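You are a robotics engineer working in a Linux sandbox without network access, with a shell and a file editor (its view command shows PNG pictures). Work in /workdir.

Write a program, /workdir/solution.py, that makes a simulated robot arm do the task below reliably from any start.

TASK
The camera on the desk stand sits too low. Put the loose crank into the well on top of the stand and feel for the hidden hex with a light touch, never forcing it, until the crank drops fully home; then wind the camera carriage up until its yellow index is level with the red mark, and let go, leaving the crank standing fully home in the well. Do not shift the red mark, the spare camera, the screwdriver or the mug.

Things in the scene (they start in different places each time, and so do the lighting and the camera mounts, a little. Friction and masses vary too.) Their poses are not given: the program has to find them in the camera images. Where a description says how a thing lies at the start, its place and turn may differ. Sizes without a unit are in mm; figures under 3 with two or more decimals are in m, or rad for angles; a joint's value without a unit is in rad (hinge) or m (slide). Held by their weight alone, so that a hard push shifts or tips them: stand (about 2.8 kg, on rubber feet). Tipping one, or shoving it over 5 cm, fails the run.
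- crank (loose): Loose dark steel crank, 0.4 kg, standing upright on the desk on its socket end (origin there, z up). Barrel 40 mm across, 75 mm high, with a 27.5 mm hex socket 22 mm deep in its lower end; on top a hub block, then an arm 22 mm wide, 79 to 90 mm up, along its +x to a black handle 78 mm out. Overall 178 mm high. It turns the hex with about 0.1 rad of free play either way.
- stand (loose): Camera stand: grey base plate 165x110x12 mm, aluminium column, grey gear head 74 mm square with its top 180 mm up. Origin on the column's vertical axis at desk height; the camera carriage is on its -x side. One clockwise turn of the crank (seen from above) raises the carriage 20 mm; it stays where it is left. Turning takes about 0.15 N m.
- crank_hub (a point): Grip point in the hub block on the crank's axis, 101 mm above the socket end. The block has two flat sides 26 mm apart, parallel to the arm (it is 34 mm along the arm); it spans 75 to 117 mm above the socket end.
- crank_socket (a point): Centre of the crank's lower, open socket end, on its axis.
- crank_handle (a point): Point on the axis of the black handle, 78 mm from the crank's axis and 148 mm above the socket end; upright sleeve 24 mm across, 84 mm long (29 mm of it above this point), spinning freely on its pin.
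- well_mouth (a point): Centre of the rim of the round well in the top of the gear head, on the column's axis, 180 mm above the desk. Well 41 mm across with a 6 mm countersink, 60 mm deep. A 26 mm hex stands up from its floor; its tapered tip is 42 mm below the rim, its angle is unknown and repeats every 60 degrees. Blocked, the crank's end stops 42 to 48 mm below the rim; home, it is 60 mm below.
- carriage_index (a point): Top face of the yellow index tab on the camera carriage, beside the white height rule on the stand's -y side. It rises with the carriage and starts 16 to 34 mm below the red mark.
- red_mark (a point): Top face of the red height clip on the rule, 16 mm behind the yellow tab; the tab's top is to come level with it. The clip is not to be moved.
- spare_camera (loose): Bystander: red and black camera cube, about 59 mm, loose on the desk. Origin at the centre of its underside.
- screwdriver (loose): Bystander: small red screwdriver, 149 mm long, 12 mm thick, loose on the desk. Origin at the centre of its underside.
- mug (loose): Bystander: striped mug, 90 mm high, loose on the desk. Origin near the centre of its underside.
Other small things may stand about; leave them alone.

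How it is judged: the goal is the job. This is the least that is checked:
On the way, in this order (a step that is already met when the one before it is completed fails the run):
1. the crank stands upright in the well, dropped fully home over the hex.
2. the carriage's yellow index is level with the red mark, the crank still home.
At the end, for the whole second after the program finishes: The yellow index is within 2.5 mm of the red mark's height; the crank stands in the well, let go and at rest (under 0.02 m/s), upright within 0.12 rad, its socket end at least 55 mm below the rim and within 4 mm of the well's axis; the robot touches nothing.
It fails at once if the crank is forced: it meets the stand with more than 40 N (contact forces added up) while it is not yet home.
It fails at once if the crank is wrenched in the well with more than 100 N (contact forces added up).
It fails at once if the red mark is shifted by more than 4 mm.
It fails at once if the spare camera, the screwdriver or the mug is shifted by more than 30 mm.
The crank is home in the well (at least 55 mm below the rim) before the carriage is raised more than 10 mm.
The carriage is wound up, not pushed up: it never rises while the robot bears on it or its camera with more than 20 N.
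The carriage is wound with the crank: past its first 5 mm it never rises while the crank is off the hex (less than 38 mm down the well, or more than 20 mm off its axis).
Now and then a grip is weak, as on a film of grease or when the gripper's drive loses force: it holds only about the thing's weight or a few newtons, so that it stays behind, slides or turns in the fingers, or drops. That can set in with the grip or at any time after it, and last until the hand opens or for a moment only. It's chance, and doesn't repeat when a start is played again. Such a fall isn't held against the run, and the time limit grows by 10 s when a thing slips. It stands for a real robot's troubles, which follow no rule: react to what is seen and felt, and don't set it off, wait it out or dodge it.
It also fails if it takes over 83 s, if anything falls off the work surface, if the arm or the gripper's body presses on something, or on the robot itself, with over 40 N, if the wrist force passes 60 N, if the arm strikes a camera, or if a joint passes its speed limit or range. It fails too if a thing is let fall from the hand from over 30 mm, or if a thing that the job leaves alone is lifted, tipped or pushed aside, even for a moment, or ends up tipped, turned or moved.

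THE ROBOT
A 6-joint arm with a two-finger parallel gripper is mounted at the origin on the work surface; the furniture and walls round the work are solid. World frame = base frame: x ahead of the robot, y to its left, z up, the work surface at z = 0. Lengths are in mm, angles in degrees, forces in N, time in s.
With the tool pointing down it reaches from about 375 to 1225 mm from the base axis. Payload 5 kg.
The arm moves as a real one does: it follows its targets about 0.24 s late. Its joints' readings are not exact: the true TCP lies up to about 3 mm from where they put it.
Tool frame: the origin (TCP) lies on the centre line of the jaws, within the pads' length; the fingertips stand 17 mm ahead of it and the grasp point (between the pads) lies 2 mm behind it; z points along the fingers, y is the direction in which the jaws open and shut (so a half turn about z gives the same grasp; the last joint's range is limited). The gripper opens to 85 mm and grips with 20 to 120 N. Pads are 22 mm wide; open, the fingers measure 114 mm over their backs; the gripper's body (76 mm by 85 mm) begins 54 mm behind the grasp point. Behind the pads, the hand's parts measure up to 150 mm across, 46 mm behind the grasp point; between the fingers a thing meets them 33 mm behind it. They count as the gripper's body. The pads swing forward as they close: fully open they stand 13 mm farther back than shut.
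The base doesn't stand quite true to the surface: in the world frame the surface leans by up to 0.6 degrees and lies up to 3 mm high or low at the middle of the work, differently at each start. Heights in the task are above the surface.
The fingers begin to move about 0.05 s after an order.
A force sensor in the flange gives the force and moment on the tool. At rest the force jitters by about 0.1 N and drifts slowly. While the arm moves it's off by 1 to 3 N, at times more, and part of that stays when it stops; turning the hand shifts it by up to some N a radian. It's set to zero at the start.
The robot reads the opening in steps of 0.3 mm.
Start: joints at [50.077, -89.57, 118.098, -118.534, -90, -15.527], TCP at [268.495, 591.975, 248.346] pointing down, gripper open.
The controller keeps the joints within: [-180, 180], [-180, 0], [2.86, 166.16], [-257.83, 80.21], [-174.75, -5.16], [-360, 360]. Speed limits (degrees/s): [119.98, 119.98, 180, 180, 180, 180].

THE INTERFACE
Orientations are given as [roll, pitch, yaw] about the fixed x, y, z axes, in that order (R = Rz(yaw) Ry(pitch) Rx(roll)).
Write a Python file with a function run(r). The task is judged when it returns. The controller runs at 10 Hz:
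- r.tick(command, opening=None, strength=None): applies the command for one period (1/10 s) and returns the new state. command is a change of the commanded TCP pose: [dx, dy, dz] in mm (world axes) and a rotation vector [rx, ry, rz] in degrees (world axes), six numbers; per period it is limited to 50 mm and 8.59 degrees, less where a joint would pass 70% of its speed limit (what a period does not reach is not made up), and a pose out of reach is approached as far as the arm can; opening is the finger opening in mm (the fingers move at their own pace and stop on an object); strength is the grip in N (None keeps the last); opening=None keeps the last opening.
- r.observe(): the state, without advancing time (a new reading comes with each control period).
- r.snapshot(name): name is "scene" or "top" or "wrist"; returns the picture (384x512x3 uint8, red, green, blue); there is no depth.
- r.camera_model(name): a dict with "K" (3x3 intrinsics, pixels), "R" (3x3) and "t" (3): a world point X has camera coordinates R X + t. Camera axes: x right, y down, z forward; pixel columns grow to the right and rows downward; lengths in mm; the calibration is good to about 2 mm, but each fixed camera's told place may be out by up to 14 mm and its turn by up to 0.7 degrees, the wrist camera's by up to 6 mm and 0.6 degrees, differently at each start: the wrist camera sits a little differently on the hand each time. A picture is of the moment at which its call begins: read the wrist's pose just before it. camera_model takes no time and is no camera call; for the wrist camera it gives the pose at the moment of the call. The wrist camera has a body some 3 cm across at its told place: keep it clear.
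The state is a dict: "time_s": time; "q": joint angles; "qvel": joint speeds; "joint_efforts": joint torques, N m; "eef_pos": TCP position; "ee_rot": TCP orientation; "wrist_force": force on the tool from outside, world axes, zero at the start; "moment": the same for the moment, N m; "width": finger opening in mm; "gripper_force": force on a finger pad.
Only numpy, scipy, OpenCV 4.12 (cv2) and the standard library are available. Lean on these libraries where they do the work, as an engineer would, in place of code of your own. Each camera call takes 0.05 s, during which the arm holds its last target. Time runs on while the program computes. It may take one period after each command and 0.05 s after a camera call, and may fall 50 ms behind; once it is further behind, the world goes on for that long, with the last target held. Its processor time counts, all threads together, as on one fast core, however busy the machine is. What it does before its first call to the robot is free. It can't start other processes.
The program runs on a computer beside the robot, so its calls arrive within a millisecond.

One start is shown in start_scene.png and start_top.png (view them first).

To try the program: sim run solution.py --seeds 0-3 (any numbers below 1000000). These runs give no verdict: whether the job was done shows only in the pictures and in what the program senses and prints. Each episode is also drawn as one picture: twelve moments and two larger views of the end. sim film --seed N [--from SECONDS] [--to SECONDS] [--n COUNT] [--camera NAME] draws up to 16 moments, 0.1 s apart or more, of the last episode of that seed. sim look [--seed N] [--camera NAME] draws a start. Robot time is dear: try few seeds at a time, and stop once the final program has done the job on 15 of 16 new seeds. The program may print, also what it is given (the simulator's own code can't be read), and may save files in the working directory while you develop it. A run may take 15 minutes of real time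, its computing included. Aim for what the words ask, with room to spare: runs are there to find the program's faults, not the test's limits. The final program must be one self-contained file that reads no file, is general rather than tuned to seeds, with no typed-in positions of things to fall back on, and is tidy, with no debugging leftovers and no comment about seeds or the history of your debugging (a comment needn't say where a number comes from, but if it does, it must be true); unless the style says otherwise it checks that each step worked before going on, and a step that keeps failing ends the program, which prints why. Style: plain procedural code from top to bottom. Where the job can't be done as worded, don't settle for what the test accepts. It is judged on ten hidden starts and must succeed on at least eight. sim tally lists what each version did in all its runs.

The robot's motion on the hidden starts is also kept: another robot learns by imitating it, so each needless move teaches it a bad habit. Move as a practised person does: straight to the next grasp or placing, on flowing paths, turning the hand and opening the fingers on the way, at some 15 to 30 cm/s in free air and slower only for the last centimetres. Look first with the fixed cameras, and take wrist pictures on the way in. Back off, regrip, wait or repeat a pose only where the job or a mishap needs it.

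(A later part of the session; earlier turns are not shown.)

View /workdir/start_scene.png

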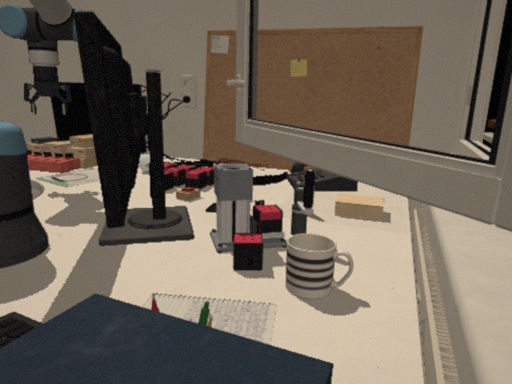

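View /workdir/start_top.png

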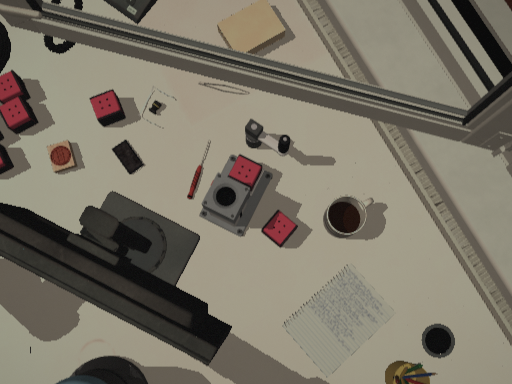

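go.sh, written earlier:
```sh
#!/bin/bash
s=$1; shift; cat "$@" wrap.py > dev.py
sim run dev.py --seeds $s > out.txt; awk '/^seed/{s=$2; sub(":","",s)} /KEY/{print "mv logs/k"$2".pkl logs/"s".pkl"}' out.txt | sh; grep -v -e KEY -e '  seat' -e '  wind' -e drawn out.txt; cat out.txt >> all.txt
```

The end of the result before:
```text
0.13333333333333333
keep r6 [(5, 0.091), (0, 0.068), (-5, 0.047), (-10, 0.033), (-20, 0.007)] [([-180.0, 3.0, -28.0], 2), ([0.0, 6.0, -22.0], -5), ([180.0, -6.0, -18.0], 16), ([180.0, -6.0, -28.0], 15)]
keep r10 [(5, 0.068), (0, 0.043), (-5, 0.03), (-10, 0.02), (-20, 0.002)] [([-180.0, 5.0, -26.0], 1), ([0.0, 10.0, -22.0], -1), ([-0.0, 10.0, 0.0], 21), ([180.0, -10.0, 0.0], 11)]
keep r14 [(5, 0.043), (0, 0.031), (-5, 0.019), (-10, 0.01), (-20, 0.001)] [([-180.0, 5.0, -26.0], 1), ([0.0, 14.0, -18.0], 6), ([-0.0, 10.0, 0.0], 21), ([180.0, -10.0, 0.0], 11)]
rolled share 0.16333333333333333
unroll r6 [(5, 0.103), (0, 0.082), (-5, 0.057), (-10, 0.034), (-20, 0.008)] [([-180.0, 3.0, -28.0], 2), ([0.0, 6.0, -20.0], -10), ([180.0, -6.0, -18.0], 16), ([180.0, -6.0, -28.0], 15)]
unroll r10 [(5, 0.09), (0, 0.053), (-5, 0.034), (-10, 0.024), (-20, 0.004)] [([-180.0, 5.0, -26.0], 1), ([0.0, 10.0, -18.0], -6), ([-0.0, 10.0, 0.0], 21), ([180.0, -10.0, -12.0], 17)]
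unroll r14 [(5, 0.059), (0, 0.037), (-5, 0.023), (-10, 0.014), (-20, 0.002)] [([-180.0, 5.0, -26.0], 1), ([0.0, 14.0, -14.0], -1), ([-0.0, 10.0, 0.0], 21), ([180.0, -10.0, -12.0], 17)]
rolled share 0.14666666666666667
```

```bash
cd /workdir && cat -n devsol.py | sed -n 1,620p
```

```bash
cd /workdir && cat -n devsol.py | sed -n 620,1200p
```

```bash
cd /workdir && cat go.sh ed.py; cat z23.py; cat z21.py; cat ends.py; sim tally | tail -40
```

```text
     1	"""Put the loose crank into the stand's well, feel for the hex and wind the carriage up to the red mark.
     2	
     3	Lengths are in mm, angles in degrees. A thing's pose is [x, y, z, yaw]. A hand pose is
     4	[x, y, z, yaw, roll, tilt]: with roll and tilt zero the tool points down; tilt is about the jaw axis, and
     5	yaw is not wrapped. A grip is a hand pose in the crank's frame. The crank is carried and wound by its hub.
     6	
     7	Two dicts are passed around: `arm` holds the robot's latest state, its commanded pose and its sensor
     8	models; `world` holds the poses of stand and crank, the wrist camera's mount error and the edges seen.
     9	"""
    10	import itertools
    11	
    12	import cv2
    13	import numpy as np
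    14	from scipy.ndimage import gaussian_filter1d
    15	from scipy.optimize import least_squares
    16	from scipy.spatial.transform import Rotation
    17	from scipy.special import expit
    18	
    19	cv2.setNumThreads(1)
    20	
    21	# Stand and crank, in their own frames.
    22	RIM, WELL_DEPTH, HEX_TIP = 180.0, 60.0, 42.0
    23	MOUTH, HOME = 32.0, 54.0                        # depths short of the hex, and between blocked and home
    24	MARKS = np.array([-34.0, -45.0, 70.0])          # between the yellow tab and the red clip
    25	HANDLE_OUT, CRANK_TOP, HUB_CAP = 78.0, 178.0, 118.0
    26	CRANK_WEIGHT, CRANK_CENTRE = np.array([0, 0, -3.9]), np.array([18.0, 0, 75.0])
    27	CRANK_BOXES = np.array([[(-16, -12, 76), (16, 12, 114)], [(17, -10, 80), (88, 10, 89)], [(69, -9, 96), (87, 9, 175)]])
    28	DEGREES_PER_MM, FREE_PLAY = 360 / 20, 11.0
    29	
    30	# Fixed furniture that the arm keeps clear of: (azimuth of the box's x axis, low corner, high corner).
    31	SASH_AZIMUTH, SASH_DISTANCE = -14.4, 723.0
    32	FURNITURE = [
    33	    (-26.6, (219, -169, 380), (253, 380, 463)),     # monitor, top of the panel
    34	    (-26.6, (223, -169, 100), (264, 380, 380)),     # monitor, rest of the panel
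    35	    (-26.6, (250, -115, 130), (279, 330, 418)),     # monitor, rear housing
    36	    (-26.6, (270, 70, 0), (355, 138, 388)),         # monitor, post
    37	    (SASH_AZIMUTH, (SASH_DISTANCE, -700, 155), (800, 430, 1500)),   # open window sash
    38	    (SASH_AZIMUTH, (680, 220, 350), (SASH_DISTANCE, 430, 460)),     # its handle
    39	]
    40	BASE_LIMIT = -75.0                                  # first joint's angle at which the shoulder nears the monitor
    41	WAY_IN = np.array([540.0, 320.0, 280.0])            # between the monitor and the sash
    42	
    43	# Part of the desk that is searched in the top picture.
    44	PLAN_CORNER, PLAN_SIZE, PLAN_STEP = np.array([200.0, -750.0]), (280, 420), 2.0
    45	
    46	# Grips on the hub's flats, leaning away from the handle or a little towards it.
    47	GRIPS = np.array([(0, 0, 104, 0, 0, -lean) for lean in range(0, 51, 2)]
    48	                 + [(-lean**2 / 60, 0, 104 + 0.46 * lean, 180, 0, -lean) for lean in range(0, 29, 2)], float)
    49	GRIP_FORCE, FULL_FORCE, GRIP_OPENING, WIDE_OPEN = 45.0, 120.0, 52.0, 85.0
    50	
    51	# How far a grip may be from its guess: held firmly, after a slip, and with the crank free in the well.
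    52	FIRM, LOOSE, IN_WELL = np.array([[0.3, 0.2, 0.5, 0.5, 0.05, 0.15], [2, 0.5, 2, 1, 0.05, 1], [0.7, 0.7, 2, 1, 0.5, 0.5]])
    53	
    54	FAST, TURN = 27.0, 8.2                              # per control period, in free air
    55	SMOOTHING = np.array([1, 2, 3, 3, 2, 1]) / 12
    56	WRIST_TO_TCP, WRIST_LIMIT = 272.0, 355.0
    57	HOVER, LIFT = 125.0, 135.0                          # above the grip on the desk: on the way in, and out
    58	NO_ROOM = -10.0                                     # the arm's spheres are a little larger than the arm
    59	HANDLE_ROOM = 21.0                                  # between the handle's axis and the sash
    60	TOUCH, STIFFNESS = 5.5, 9.0                         # N while feeling for the hex, and N per mm pressed
    61	SEARCH = 70.0                                       # crank angle within which the hex is found
    62	LEVEL = 12.0                                        # crank angle within which the index counts as level
    63	UP = np.array([0, 0, 1.0])
    64	
    65	
    66	def give_up(why):
    67	    raise RuntimeError(why)
    68	
    69	
    70	# ---------------------------------------------------------------- geometry
    71	
    72	def heading(degrees):
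    73	    angle = np.radians(degrees)
    74	    return np.stack([np.cos(angle), np.sin(angle), 0 * angle], -1)
    75	
    76	
    77	def nearest_turn(angle, near):
    78	    return near + (angle - near + 180) % 360 - 180
    79	
    80	
    81	def turn_z(degrees):
    82	    c, s = np.cos(np.radians(degrees)), np.sin(np.radians(degrees))
    83	    return np.array([[c, -s, 0], [s, c, 0], [0, 0, 1]])
    84	
    85	
    86	def ring(radius, count, z=0.0):
    87	    return radius * heading(np.arange(count) * 360 / count) + z * UP
    88	
    89	
    90	def place(points, pose):
    91	    return np.asarray(points, float) @ turn_z(pose[3]).T + pose[:3]
    92	
    93	
    94	def raised(pose, height, way=UP):
    95	    return np.concatenate([pose[:3] + height * way, pose[3:]])
    96	
    97	
    98	def spin(points, yaws):
    99	    """The points turned about z by each of the yaws."""
   100	    x, y, z = np.asarray(points, float).T
   101	    return heading(yaws)[:, None] * x[:, None] + heading(yaws + 90)[:, None] * y[:, None] + np.outer(z, UP)
   102	
   103	
   104	def hand_axes(pose):
   105	    return Rotation.from_euler("ZXY", np.asarray(pose)[..., 3:], degrees=True).as_matrix() * [1, -1, -1]
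   106	
   107	
   108	def hand_for(crank, grip):
   109	    """The hand pose that has this grip on a crank with this pose."""
   110	    return np.concatenate([place(grip[:3], crank), [crank[3] + grip[3]], grip[4:]])
   111	
   112	
   113	def grip_on(crank, hand):
   114	    """The grip that a hand with this pose has on an upright crank with this pose."""
   115	    return np.concatenate([turn_z(-crank[3]) @ (hand[:3] - crank[:3]), [hand[3] - crank[3]], hand[4:]])
   116	
   117	
   118	def crank_for(hand, grip):
   119	    """The crank's pose (of its socket end) when a hand with this pose has this grip on it."""
   120	    return np.append(hand[:3] - hand_axes(hand) @ hand_axes(grip).T @ grip[:3], hand[3] - grip[3])
   121	
   122	
   123	def base_angle(point):
   124	    """The first joint's angle with the wrist centre at this point; hand down, the last joint's is this less the yaw."""
   125	    x, y = np.asarray(point).T[:2]
   126	    return np.degrees(np.arctan2(y, x) - np.arcsin(np.minimum(174.15 / np.hypot(x, y), 1)))
   127	
   128	
   129	def clearance(arm, poses, stand, opening=None):
   130	    """Least gap between the arm, as chains of spheres, and the furniture or the stand, for each hand pose.
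   131	
   132	    The fingers count only if their opening is given.
   133	    """
   134	    flat = np.reshape(poses, (-1, 6))
   135	    axes = hand_axes(flat)
   136	    jaws, tool = axes[:, :, 1], axes[:, :, 2]
   137	    wrist3 = flat[:, :3] - WRIST_TO_TCP * tool
   138	    base = base_angle(wrist3)
   139	    ahead = heading(base)
   140	    left = np.cross(UP, ahead)
   141	    out = np.cross(tool, left)
   142	    out /= np.linalg.norm(out, axis=1, keepdims=True)
   143	    shoulder, wrist2 = 180.7 * UP, wrist3 - 119.85 * out
   144	    wrist1 = wrist2 - 174.15 * left
   145	    span = np.linalg.norm(wrist1 - shoulder, axis=1)
   146	    lift = (np.arctan2(wrist1[:, 2] - shoulder[2], (wrist1 * ahead).sum(1))
   147	            + np.arccos(np.clip((612.7**2 + span**2 - 571.55**2) / (2 * 612.7 * span), -1, 1)))
   148	    upper_arm = 612.7 * (np.cos(lift)[:, None] * ahead + np.sin(lift)[:, None] * UP)
   149	    knuckles, camera = flat[:, :3] - 50 * tool, flat[:, :3] + axes @ eye_of(arm["camera"])
   150	    links = [(shoulder + 0.3 * upper_arm + 176 * left, shoulder + 0.6 * upper_arm + 176 * left, 57, 7),
   151	             (0.6 * (shoulder + upper_arm) + 0.4 * wrist1 + 39 * left, wrist1 + 39 * left, 44, 16),
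   152	             (wrist1 + 9 * left, wrist2, 50, 6),
   153	             (wrist2 - 30 * out, wrist3 + 10 * out, 47, 6),
   154	             (wrist3 - 60 * tool, wrist3 + 180 * tool, 46, 6),
   155	             (knuckles - 51 * jaws, knuckles + 51 * jaws, 20, 4),
   156	             (camera, camera, 22, 1)]
   157	    if opening is not None:
   158	        links += [(flat[:, :3] + side * (opening / 2 + 4) * jaws + 4 * tool, knuckles + side * 51 * jaws, 16, 4)
   159	                  for side in (-1, 1)]
   160	    centres = np.concatenate([np.linspace(a, b, count) for a, b, _, count in links])
   161	    radii = np.concatenate([[radius] * count for _, _, radius, count in links])[:, None]
   162	    foot = turn_z(-stand[3]) @ stand[:3]
   163	    gaps = [3 * (base - BASE_LIMIT) + NO_ROOM]      # the shoulder's housing
   164	    for azimuth, low, high in FURNITURE + [(stand[3], foot + (-37, -37, 0), foot + (37, 37, RIM)),
   165	                                           (stand[3], foot + (-105, -45, 0), foot + (0, 45, 115))]:
   166	        local = np.tensordot(turn_z(-azimuth), centres, (1, 2))
   167	        outside = sum((p - np.clip(p, a, b)) ** 2 for p, a, b in zip(local, low, high))
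   168	        gaps.append((np.sqrt(outside) - radii).min(0))
   169	    return np.min(gaps, 0).reshape(np.shape(poses)[:-1])
   170	
   171	
   172	# ---------------------------------------------------------------- pictures
   173	
   174	def camera_of(r, name):
   175	    return {key: np.array(value, float) for key, value in r.camera_model(name).items()}
   176	
   177	
   178	def picture(r, name):
   179	    camera = camera_of(r, name)
   180	    return r.snapshot(name), camera
   181	
   182	
   183	def eye_of(camera):
   184	    return -camera["R"].T @ camera["t"]
   185	
   186	
   187	def seen_from(camera, axes, origin):
   188	    """The camera's model in the frame with these axes and this origin."""
   189	    return {"K": camera["K"], "R": camera["R"] @ axes, "t": camera["R"] @ origin + camera["t"]}
   190	
   191	
   192	def remounted(camera, mount):
   193	    """The wrist camera's model, corrected by the estimated error of its mount."""
   194	    twist = cv2.Rodrigues(np.radians(mount[3:]))[0]
   195	    return {"K": camera["K"], "R": twist @ camera["R"], "t": twist @ (camera["t"] - mount[:3])}
   196	
   197	
   198	def project(camera, points):
   199	    pixels = (np.asarray(points, float) @ camera["R"].T + camera["t"]) @ camera["K"].T
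   200	    return pixels[..., :2] / np.maximum(pixels[..., 2:], 1)
   201	
   202	
   203	def sample(channel, pixels):
   204	    grid = np.float32(pixels).reshape(len(pixels), -1, 2)
   205	    return cv2.remap(channel, grid, None, cv2.INTER_LINEAR, borderMode=cv2.BORDER_REPLICATE).reshape(pixels.shape[:-1])
   206	
   207	
   208	def grey(image):
   209	    return cv2.cvtColor(image, cv2.COLOR_RGB2GRAY).astype(np.float32)
   210	
   211	
   212	def redness(image):
   213	    red, green, _ = cv2.split(np.float32(image))
   214	    return np.clip(3 * (red - green) / (red + 20), 0, 1)
   215	
   216	
   217	def unhidden(arm, world, pixels, margin):
   218	    """Which wrist pixels are inside the picture and not covered by the hand."""
   219	    camera, opening = remounted(arm["camera"], world["mount"]), arm["state"]["width"]
   220	    eye, fingertips = eye_of(camera), 17 - 13 * (opening / WIDE_OPEN) ** 2
   221	    rays = np.column_stack([pixels, np.ones(len(pixels))]) @ np.linalg.inv(camera["K"]).T @ camera["R"]
   222	    free = (np.abs(pixels - [256, 192]) < [250, 186]).all(1)
   223	    for pad_side in (12, -11):
   224	        _, y, z = (eye + rays * (pad_side - eye[0]) / np.minimum(rays[:, :1], -1e-3)).T
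   225	        free &= (z > fingertips + margin) | ((np.abs(y) < opening / 2 - margin) & (z > -55))
   226	    return free
   227	
   228	
   229	# ---------------------------------------------------------------- finding things in the top picture
   230	
   231	def plan_views(shade, camera, z, offsets):
   232	    """The picture redrawn as a plan of the plane at height z, once for each offset of the plan's corner."""
   233	    rotation, views = camera["R"], []
   234	    for offset in offsets:
   235	        corner = rotation @ (np.append(PLAN_CORNER, z) + offset) + camera["t"]
   236	        homography = camera["K"] @ np.column_stack([rotation[:, :2] * PLAN_STEP, corner])
   237	        views.append(cv2.warpPerspective(shade, homography, PLAN_SIZE, flags=cv2.INTER_LINEAR | cv2.WARP_INVERSE_MAP,
   238	                                         borderMode=cv2.BORDER_REPLICATE))
   239	    return np.array(views)
   240	
   241	
   242	def plan_peaks(contrasts, count):
   243	    """Places on the desk at which all the contrasts are high together, best first, and their scores."""
   244	    score = contrasts.mean(0) - contrasts.std(0)
   245	    rows, columns = np.nonzero(score == cv2.dilate(score, np.ones((7, 7))))
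   246	    best = np.argsort(-score[rows, columns])[:count]
   247	    spots = PLAN_CORNER + PLAN_STEP * np.column_stack([columns[best], rows[best]])
   248	    return np.column_stack([spots, np.zeros(len(best))]), score[rows[best], columns[best]]
   249	
   250	
   251	def find_stand(image, camera):
   252	    """The stand's pose: a dark disc in a lighter square, with the red camera beside it."""
   253	    shade = np.log(grey(image) + 12)
   254	    contrasts = plan_views(shade, camera, RIM, ring(31, 12)) - plan_views(shade, camera, RIM, ring(17, 12))
   255	    spots, darkness = plan_peaks(contrasts, 8)
   256	    yaws = np.arange(0.0, 360, 2)
   257	    patch = spin([(x, y, 80) for x in (-85, -75, -65) for y in (-22, 0, 22)], yaws)
   258	    red = sample(redness(image), project(camera, spots[:, None, None] + patch)).mean(2)
   259	    score = darkness * (red.max(1) > 0.7)
   260	    best = score.argmax()
   261	    if score[best] < 0.15:
   262	        give_up("the stand is not in the top picture")
   263	    x, y, _ = np.maximum(red[best] - 0.7 * red[best].max(), 0) @ heading(yaws)
   264	    return np.append(spots[best], np.degrees(np.arctan2(y, x)) % 360)
   265	
   266	
   267	def match_crank(shade, camera, spots):
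   268	    """The upright crank, at one of these spots, that best matches its light caps and arm and dark hub and handle."""
   269	    handle, yaws = [HANDLE_OUT, 0, 0], np.arange(0.0, 360, 2)
   270	    parts = [(ring(0.5, 2, HUB_CAP), 1), (ring(3.5, 6, HUB_CAP), 1), (ring(10.5, 10, HUB_CAP - 1), -0.4),
   271	             (ring(0.5, 4, CRANK_TOP) + handle, 0.7), (ring(8, 10, CRANK_TOP - 1) + handle, -1),
   272	             ([(x, y, 90) for x in (36, 44, 52) for y in (-5, 5)], 1)]
   273	    pattern = np.concatenate([[value] * len(points) for points, value in parts])
   274	    pattern = (pattern - pattern.mean()) / np.linalg.norm(pattern - pattern.mean())
   275	    seen = sample(shade, project(camera, spots[:, None, None] + spin(np.vstack([p for p, _ in parts]), yaws)))
< truncated lines 276-382 >
...p) * weights, (x + step - prior) / spread]),
   383	                              np.zeros(len(x)), method="lm", ftol=1e-3).x
   384	    return x
   385	
   386	
   387	def adjust(world, lens):
   388	    """Fit the camera mount and the poses of stand and crank to all the edges seen so far."""
   389	    def errors(x):
   390	        placed = [place(points, x[6:10]), place(points, x[10:])]
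   391	        things = np.select([names == "stand", names == "crank"], placed, points)
   392	        in_camera = np.einsum("nij,nj->ni", rotations, things) + shifts
   393	        pixels = project(remounted({"K": lens, "R": np.eye(3), "t": np.zeros(3)}, x[:6]), in_camera)
   394	        return ((pixels - found) * normals).sum(1)
   395	
   396	    names, rotations, shifts, points, found, normals = map(np.concatenate, zip(*world["sightings"]))
   397	    x = np.concatenate([world["mount"], world["stand"], world["crank"]])
   398	    x = robust_fit(errors, x, x * [0, 0, 0, 0, 0, 0, 1, 1, 0, 1, 1, 1, 0, 1],
   399	                   np.array([3, 3, 3, 0.3, 0.3, 0.3, 20, 20, 2.5, 5, 20, 20, 2.5, 5]))
   400	    world["mount"], world["stand"], world["crank"] = x[:6], x[6:10], x[10:]
   401	
   402	
   403	def views_of(world, name):
   404	    return sum(sighting[0][0, 0] == name for sighting in world["sightings"])
   405	
   406	
   407	def sight(arm, world, name, image, camera):
   408	    """Add a wrist picture of the stand, the crank or the open fingers to the fit, unless its edges disagree."""
   409	    earlier, first = dict(world), views_of(world, name) == 0
   410	    shade, edges, pose = grey(image), EDGES[name], world.get(name, np.zeros(4))
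   411	    if name != "fingers":
   412	        edges = edges[unhidden(arm, world, edge_pixels(remounted(camera, world["mount"]), edges, pose)[0], 3)]
   413	    if first:
   414	        pose = best_shift(shade, remounted(camera, world["mount"]), edges, pose, FIRST_REACH[name])
   415	        if name in world:
   416	            world[name] = pose
   417	    for reach in (4, 2):
   418	        pixels, normals = edge_pixels(remounted(camera, world["mount"]), edges, pose)
   419	        found, good = snap_to_edges(shade, pixels, normals, edges[:, 6], reach)
   420	        if good.sum() < 12:
   421	            break
   422	        shared = [np.repeat([value], good.sum(), 0) for value in ([name], camera["R"], camera["t"])]
   423	        world["sightings"] = earlier["sightings"] + [(*shared, edges[good, :3], found[good], normals[good])]
   424	        adjust(world, camera["K"])
   425	        pose = world.get(name, np.zeros(4))
   426	    pixels, _ = edge_pixels(remounted(camera, world["mount"]), edges, pose)
   427	    agreeing = good & (np.abs(((pixels - found) * normals).sum(1)) < 0.8)
   428	    if agreeing[edges[:, 6] != 0].mean() < 0.65:
   429	        world.update(earlier)
   430	    elif first and name == "stand":
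   431	        # The top camera's error is much the same at the crank as at the stand.
   432	        if not views_of(world, "crank"):
   433	            world["crank"] = world["crank"] + (world["stand"] - earlier["stand"]) * [1, 1, 0, 0]
   434	
   435	
   436	def look_at(r, arm, world, name, spacing):
   437	    """Sight the stand or the crank if it is in clear view and the camera has moved on; True if a picture was taken."""
   438	    camera = remounted(camera_of(r, "wrist"), world["mount"])
   439	    points, eye = place((WELL_EDGES if name == "stand" else HUB_EDGES)[:, :3], world[name]), eye_of(camera)
   440	    if (np.linalg.norm(eye - points.mean(0)) > 300 or np.linalg.norm(eye - arm["eyes"].get(name, 0)) < spacing
   441	            or not unhidden(arm, world, project(camera, points), 3).all()):
   442	        return False
   443	    arm["eyes"][name] = eye
   444	    sight(arm, world, name, *picture(r, "wrist"))
   445	    return True
   446	
   447	
   448	# ---------------------------------------------------------------- the crank in the hand
   449	
   450	def grip_camera(arm, world, grip):
   451	    """The wrist camera's model in the frame of a crank held with this grip."""
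   452	    axes = hand_axes(grip)
   453	    return seen_from(remounted(arm["camera"], world["mount"]), axes.T, -axes.T @ grip[:3])
   454	
   455	
   456	def collar_edges(arm, world, grip):
   457	    """The barrel's light collar, needed over the gear head, where the barrel's end is easily confused with the well."""
   458	    socket = crank_for(hand_now(arm), grip)[:3] - world["stand"][:3]
   459	    return COLLAR_EDGES if np.hypot(*socket[:2]) < 70 and socket[2] > RIM - 10 else COLLAR_EDGES[:0]
   460	
   461	
   462	def gripped_edges(arm, world, grip, in_well):
   463	    """The crank's edges that the wrist camera can see with this grip, the hub's cap first."""
   464	    camera = grip_camera(arm, world, grip)
   465	    eye = eye_of(camera)
   466	    body = [BLOCK_EDGES] if in_well else [cylinder_edges(0, 20, 0.5, 45, eye), collar_edges(arm, world, grip)]
   467	    edges = np.vstack([HANDLE_EDGES, ARM_EDGES, cylinder_edges(HANDLE_OUT, 10.2, 93, None, eye), *body])
   468	    points = edges[:, None, None, :3]
   469	    crossings = (CRANK_BOXES - points) / (eye - points)
   470	    entry, leave = crossings.min(2).max(2), crossings.max(2).min(2)
   471	    visible = ~((entry < leave) & (leave > 0)).any(1) & unhidden(arm, world, project(camera, edges[:, :3]), 1)
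   472	    return np.vstack([HUB_EDGES, edges[visible]])
   473	
   474	
   475	def fit_grip(arm, world, shade, grip, spread, in_well=False):
   476	    """The grip near this one that fits the wrist picture, or None if too few of the crank's edges agree with it."""
   477	    def errors(x):
   478	        return ((project(grip_camera(arm, world, x), edges[:, :3]) - found) * normals).sum(1) * good
   479	
   480	    fitted = grip
   481	    for reach in (7, 4, 2):
   482	        edges = gripped_edges(arm, world, fitted, in_well)
   483	        pixels, normals = edge_pixels(grip_camera(arm, world, fitted), edges)
   484	        found, good = snap_to_edges(shade, pixels, normals, edges[:, 6], reach)
   485	        fitted = robust_fit(errors, fitted, grip, spread)
   486	    agreeing = good & (np.abs(errors(fitted)) < 1.2)
   487	    print("fit %.2f" % arm["state"]["time_s"], fitted, round(agreeing[:16].mean(), 2), round(agreeing[edges[:, 6] != 0].mean(), 2), round(arm["state"]["width"], 1), round(arm["state"]["gripper_force"]))  # DEV
   488	    cap, rest = np.split(agreeing[edges[:, 6] != 0], [len(HUB_EDGES)])
   489	    return fitted if cap.mean() > 0.55 and rest.sum() >= 0.45 * len(rest) - 1 else None
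   490	
   491	
   492	def agrees(seen, grip):
   493	    return seen is not None and abs(seen[2] - grip[2]) < 3
   494	
   495	
   496	def cap_in_place(arm, world, shade, grip):
   497	    """Whether the hub's cap is where this grip has it: the crank can neither slide nor swing without moving it."""
   498	    pixels, normals = edge_pixels(grip_camera(arm, world, grip), HUB_EDGES)
   499	    found, good = snap_to_edges(shade, pixels, normals, HUB_EDGES[:, 6], 4)
   500	    return np.mean(good & (np.linalg.norm(found - pixels, axis=1) < 1.5)) > 0.6
   501	
   502	
   503	def best_fitting(arm, world, shade, grips, edges, gap):
   504	    """Which of these grips puts the crank's edges on the most contrast."""
   505	    camera, axes = remounted(arm["camera"], world["mount"]), hand_axes(grips)
   506	    pixels = project(camera, (edges[:, :3] - grips[:, None, :3]) @ axes)
   507	    along = project(camera, (edges[:, :3] + edges[:, 3:6] - grips[:, None, :3]) @ axes) - pixels
   508	    normals = along[..., ::-1] * [-1, 1] / np.maximum(np.linalg.norm(along, axis=2, keepdims=True), 1e-6)
   509	    in_view = unhidden(arm, world, pixels.reshape(-1, 2), 0).reshape(pixels.shape[:2])
   510	    contrast = sum(edge_contrast(shade, pixels, normals, edges[:, 6], width) for width in (gap, 1.5))
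   511	    return (contrast * in_view).sum(1).argmax()
   512	
   513	
   514	def slipped_grip(arm, world, shade, grip):
   515	    """The grip after the crank has slid or swung between the pads, or None if it is no longer there."""
   516	    slides = np.array([(x, 0, z, 0, 0, 0) for x in range(-14, 15) for z in range(-20, 34)])
   517	    grip = grip + slides[best_fitting(arm, world, shade, grip + slides, HUB_EDGES, 2.5)]
   518	    cap = hand_axes(grip).T @ (HUB_CAP * UP - grip[:3])
   519	    sightline = cap - eye_of(arm["camera"])
   520	    grips = np.repeat(grip + np.outer(np.arange(-40, 40, 0.5), [0, 0, 0, 0, 0, 1]), 9, 0)
   521	    caps = cap + np.outer(np.tile(np.linspace(-0.05, 0.05, 9), len(grips) // 9), sightline)
   522	    grips[:, :3] = HUB_CAP * UP - np.einsum("nij,nj->ni", hand_axes(grips), caps)
   523	    best = best_fitting(arm, world, shade, grips, np.vstack([SEARCH_EDGES, collar_edges(arm, world, grip)]), 4)
   524	    return fit_grip(arm, world, shade, grips[best], LOOSE)
   525	
   526	
   527	def leaned(grips, degrees):
   528	    """The same hand poses relative to a crank that leans in the well, towards its handle, by this angle."""
   529	    lean, pivot = Rotation.from_euler("y", -degrees, degrees=True), 25 * UP
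   530	    angles = (lean * Rotation.from_euler("ZXY", grips[:, 3:], degrees=True)).as_euler("ZXY", degrees=True)
   531	    return np.column_stack([lean.apply(grips[:, :3] - pivot) + pivot, nearest_turn(angles, grips[:, 3:])])
   532	
   533	
   534	def grip_in_well(r, arm, world, crank, lag=0):
   535	    """The hand's pose relative to a crank standing in the well at about this pose, but at any depth, or None."""
   536	    shade, hand, grips = grey(r.snapshot("wrist")), hand_now(arm), []
   537	    heights = world["stand"][2] + RIM - WELL_DEPTH + np.arange(-3, 24, 0.5)
   538	    by_height = np.array([grip_on([*crank[:2], z, crank[3]], hand) for z in heights])
   539	    by_yaw = np.array([grip_on([*crank[:3], crank[3] + turn], hand) for turn in np.arange(-4, 8 + lag, 0.6)])
   540	    for lean in np.arange(-0.6, 3.1, 0.6):
   541	        by_yaw[:, 2] = by_height[best_fitting(arm, world, shade, leaned(by_height, lean), HUB_EDGES, 2.5), 2]
   542	        grips.extend(leaned(by_yaw, lean))
   543	    best = best_fitting(arm, world, shade, np.array(grips), np.vstack([EDGES["crank"], ARM_EDGES]), 2.5)
   544	    return fit_grip(arm, world, shade, grips[best], IN_WELL, in_well=True)
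   545	
   546	
   547	def crank_in_well(r, arm, world, crank, lag):
   548	    """The pose of the crank standing free in the well, or None, given its axis and a yaw it may have lagged behind."""
   549	    for attempt in range(4):
   550	        steer(r, arm, arm["pose"])
   551	        grip = grip_in_well(r, arm, world, crank, lag + attempt * FREE_PLAY)
   552	        if grip is not None:
   553	            crank = np.append(crank[:2], crank_for(hand_now(arm), grip)[2:])
   554	            if is_home(world, crank):
   555	                crank[2] = world["stand"][2] + RIM - WELL_DEPTH
   556	            return crank
   557	    return None
   558	
   559	
   560	def still_held(r, arm, world, grip):
   561	    """Whether the crank in the well is still where this grip has it."""
   562	    shade = grey(r.snapshot("wrist"))
   563	    return not fingers_moved(arm) and (cap_in_place(arm, world, shade, grip)
   564	                                       or agrees(fit_grip(arm, world, shade, grip, FIRM, in_well=True), grip))
   565	
   566	
   567	def is_home(world, crank):
   568	    return world["stand"][2] + RIM - crank[2] > HOME
   569	
   570	
   571	# ---------------------------------------------------------------- reading the rule
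   572	
   573	def coverage(corners, pixels):
   574	    """How much of each pixel the convex hull of the corners covers."""
   575	    hull = corners[cv2.convexHull(np.float32(corners), returnPoints=False)[:, 0]]
   576	    sides = np.roll(hull, -1, 0) - hull
   577	    inward = sides[:, ::-1] * [-1, 1] / np.linalg.norm(sides, axis=1, keepdims=True)
   578	    return expit((inward @ pixels.T - (inward * hull).sum(1)[:, None]) / 0.43).prod(0)
   579	
   580	
   581	def mark_corners(camera, tab, clip, shift):
   582	    """Pixels of the corners, top ones first, of the yellow tab and of the red clip's band, screw and flag."""
   583	    boxes = [((tab, tab - 4), (-47, -37.7), (-51.5, -30.2)), ((clip, clip - 11), (-33.2, 2.4), (-42, -38.4)),
   584	             ((clip - 1, clip - 9), (-10.4, -1.4), (-50, -42)), ((clip, clip - 3.6), (-33.2, -19.6), (-52.4, -38.4))]
   585	    return project(camera, [[(x + shift, y, z) for z, x, y in itertools.product(*box)] for box in boxes])
   586	
   587	
   588	def read_rule(image, camera):
   589	    """Heights of the yellow tab and the red clip, from a camera given in the stand's frame."""
   590	    def errors(x):
   591	        layers = []
   592	        for corners in mark_corners(camera, *x):
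   593	            whole, top = coverage(corners, pixels), coverage(corners[:4], pixels)
   594	            layers = [layer * (1 - whole) for layer in layers] + [top, whole - top]
   595	        faces = np.column_stack([layers[0], layers[1], layers[2] + layers[6], layers[3] + layers[7],
   596	                                 layers[4] + layers[5], np.ones(len(pixels))])
   597	        return (faces @ np.linalg.solve(faces.T @ faces + 0.05 * np.eye(6), faces.T @ colours) - colours).ravel()
   598	
   599	    red, green, blue = cv2.split(np.float32(image))
   600	    heights = np.arange(25.0, 135)
   601	    column = heights[:, None, None] * UP
   602	    yellow = sample(np.clip((green - blue) / (green + 20), 0, 0.3),
   603	                    project(camera, column + [(x, y, 0) for x in (-45, -40) for y in (-50, -45, -40, -35)])).mean(1)
   604	    scarlet = sample(np.clip((red - green - 3 * np.abs(blue - green)) / (red + 20), 0, 0.3),
   605	                     project(camera, column + [(x, y, 0) for x in (-30, -23) for y in (-50, -45, -41)])).mean(1)
   606	    tab = heights[gaussian_filter1d(yellow, 1.5).argmax()]
   607	    clip = heights[(gaussian_filter1d(scarlet, 1.5) * (np.abs(heights - tab - 25) < 14)).argmax()]
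   608	    x = np.array([tab + 1, clip + 1, 0.1])
   609	    for _ in range(2):
   610	        region = np.zeros(image.shape[:2], np.uint8)
   611	        for corners in mark_corners(camera, *x):
   612	            cv2.fillConvexPoly(region, cv2.convexHull(np.int32(corners.round())), 1)
   613	        rows, columns = np.nonzero(cv2.dilate(region, np.ones((7, 7))))
   614	        pixels = np.column_stack([columns, rows]).astype(float)
   615	        # Colour differences, partly evened out for brightness so that shadows across the marks count for less.
   616	        colours = -np.diff(np.float32(image[rows, columns])) * 270 / (image[rows, columns].max(1)[:, None] + 120.0)
   617	        x = least_squares(errors, x, method="lm", ftol=1e-2).x
   618	    return x[:2]
   619	
   620
```

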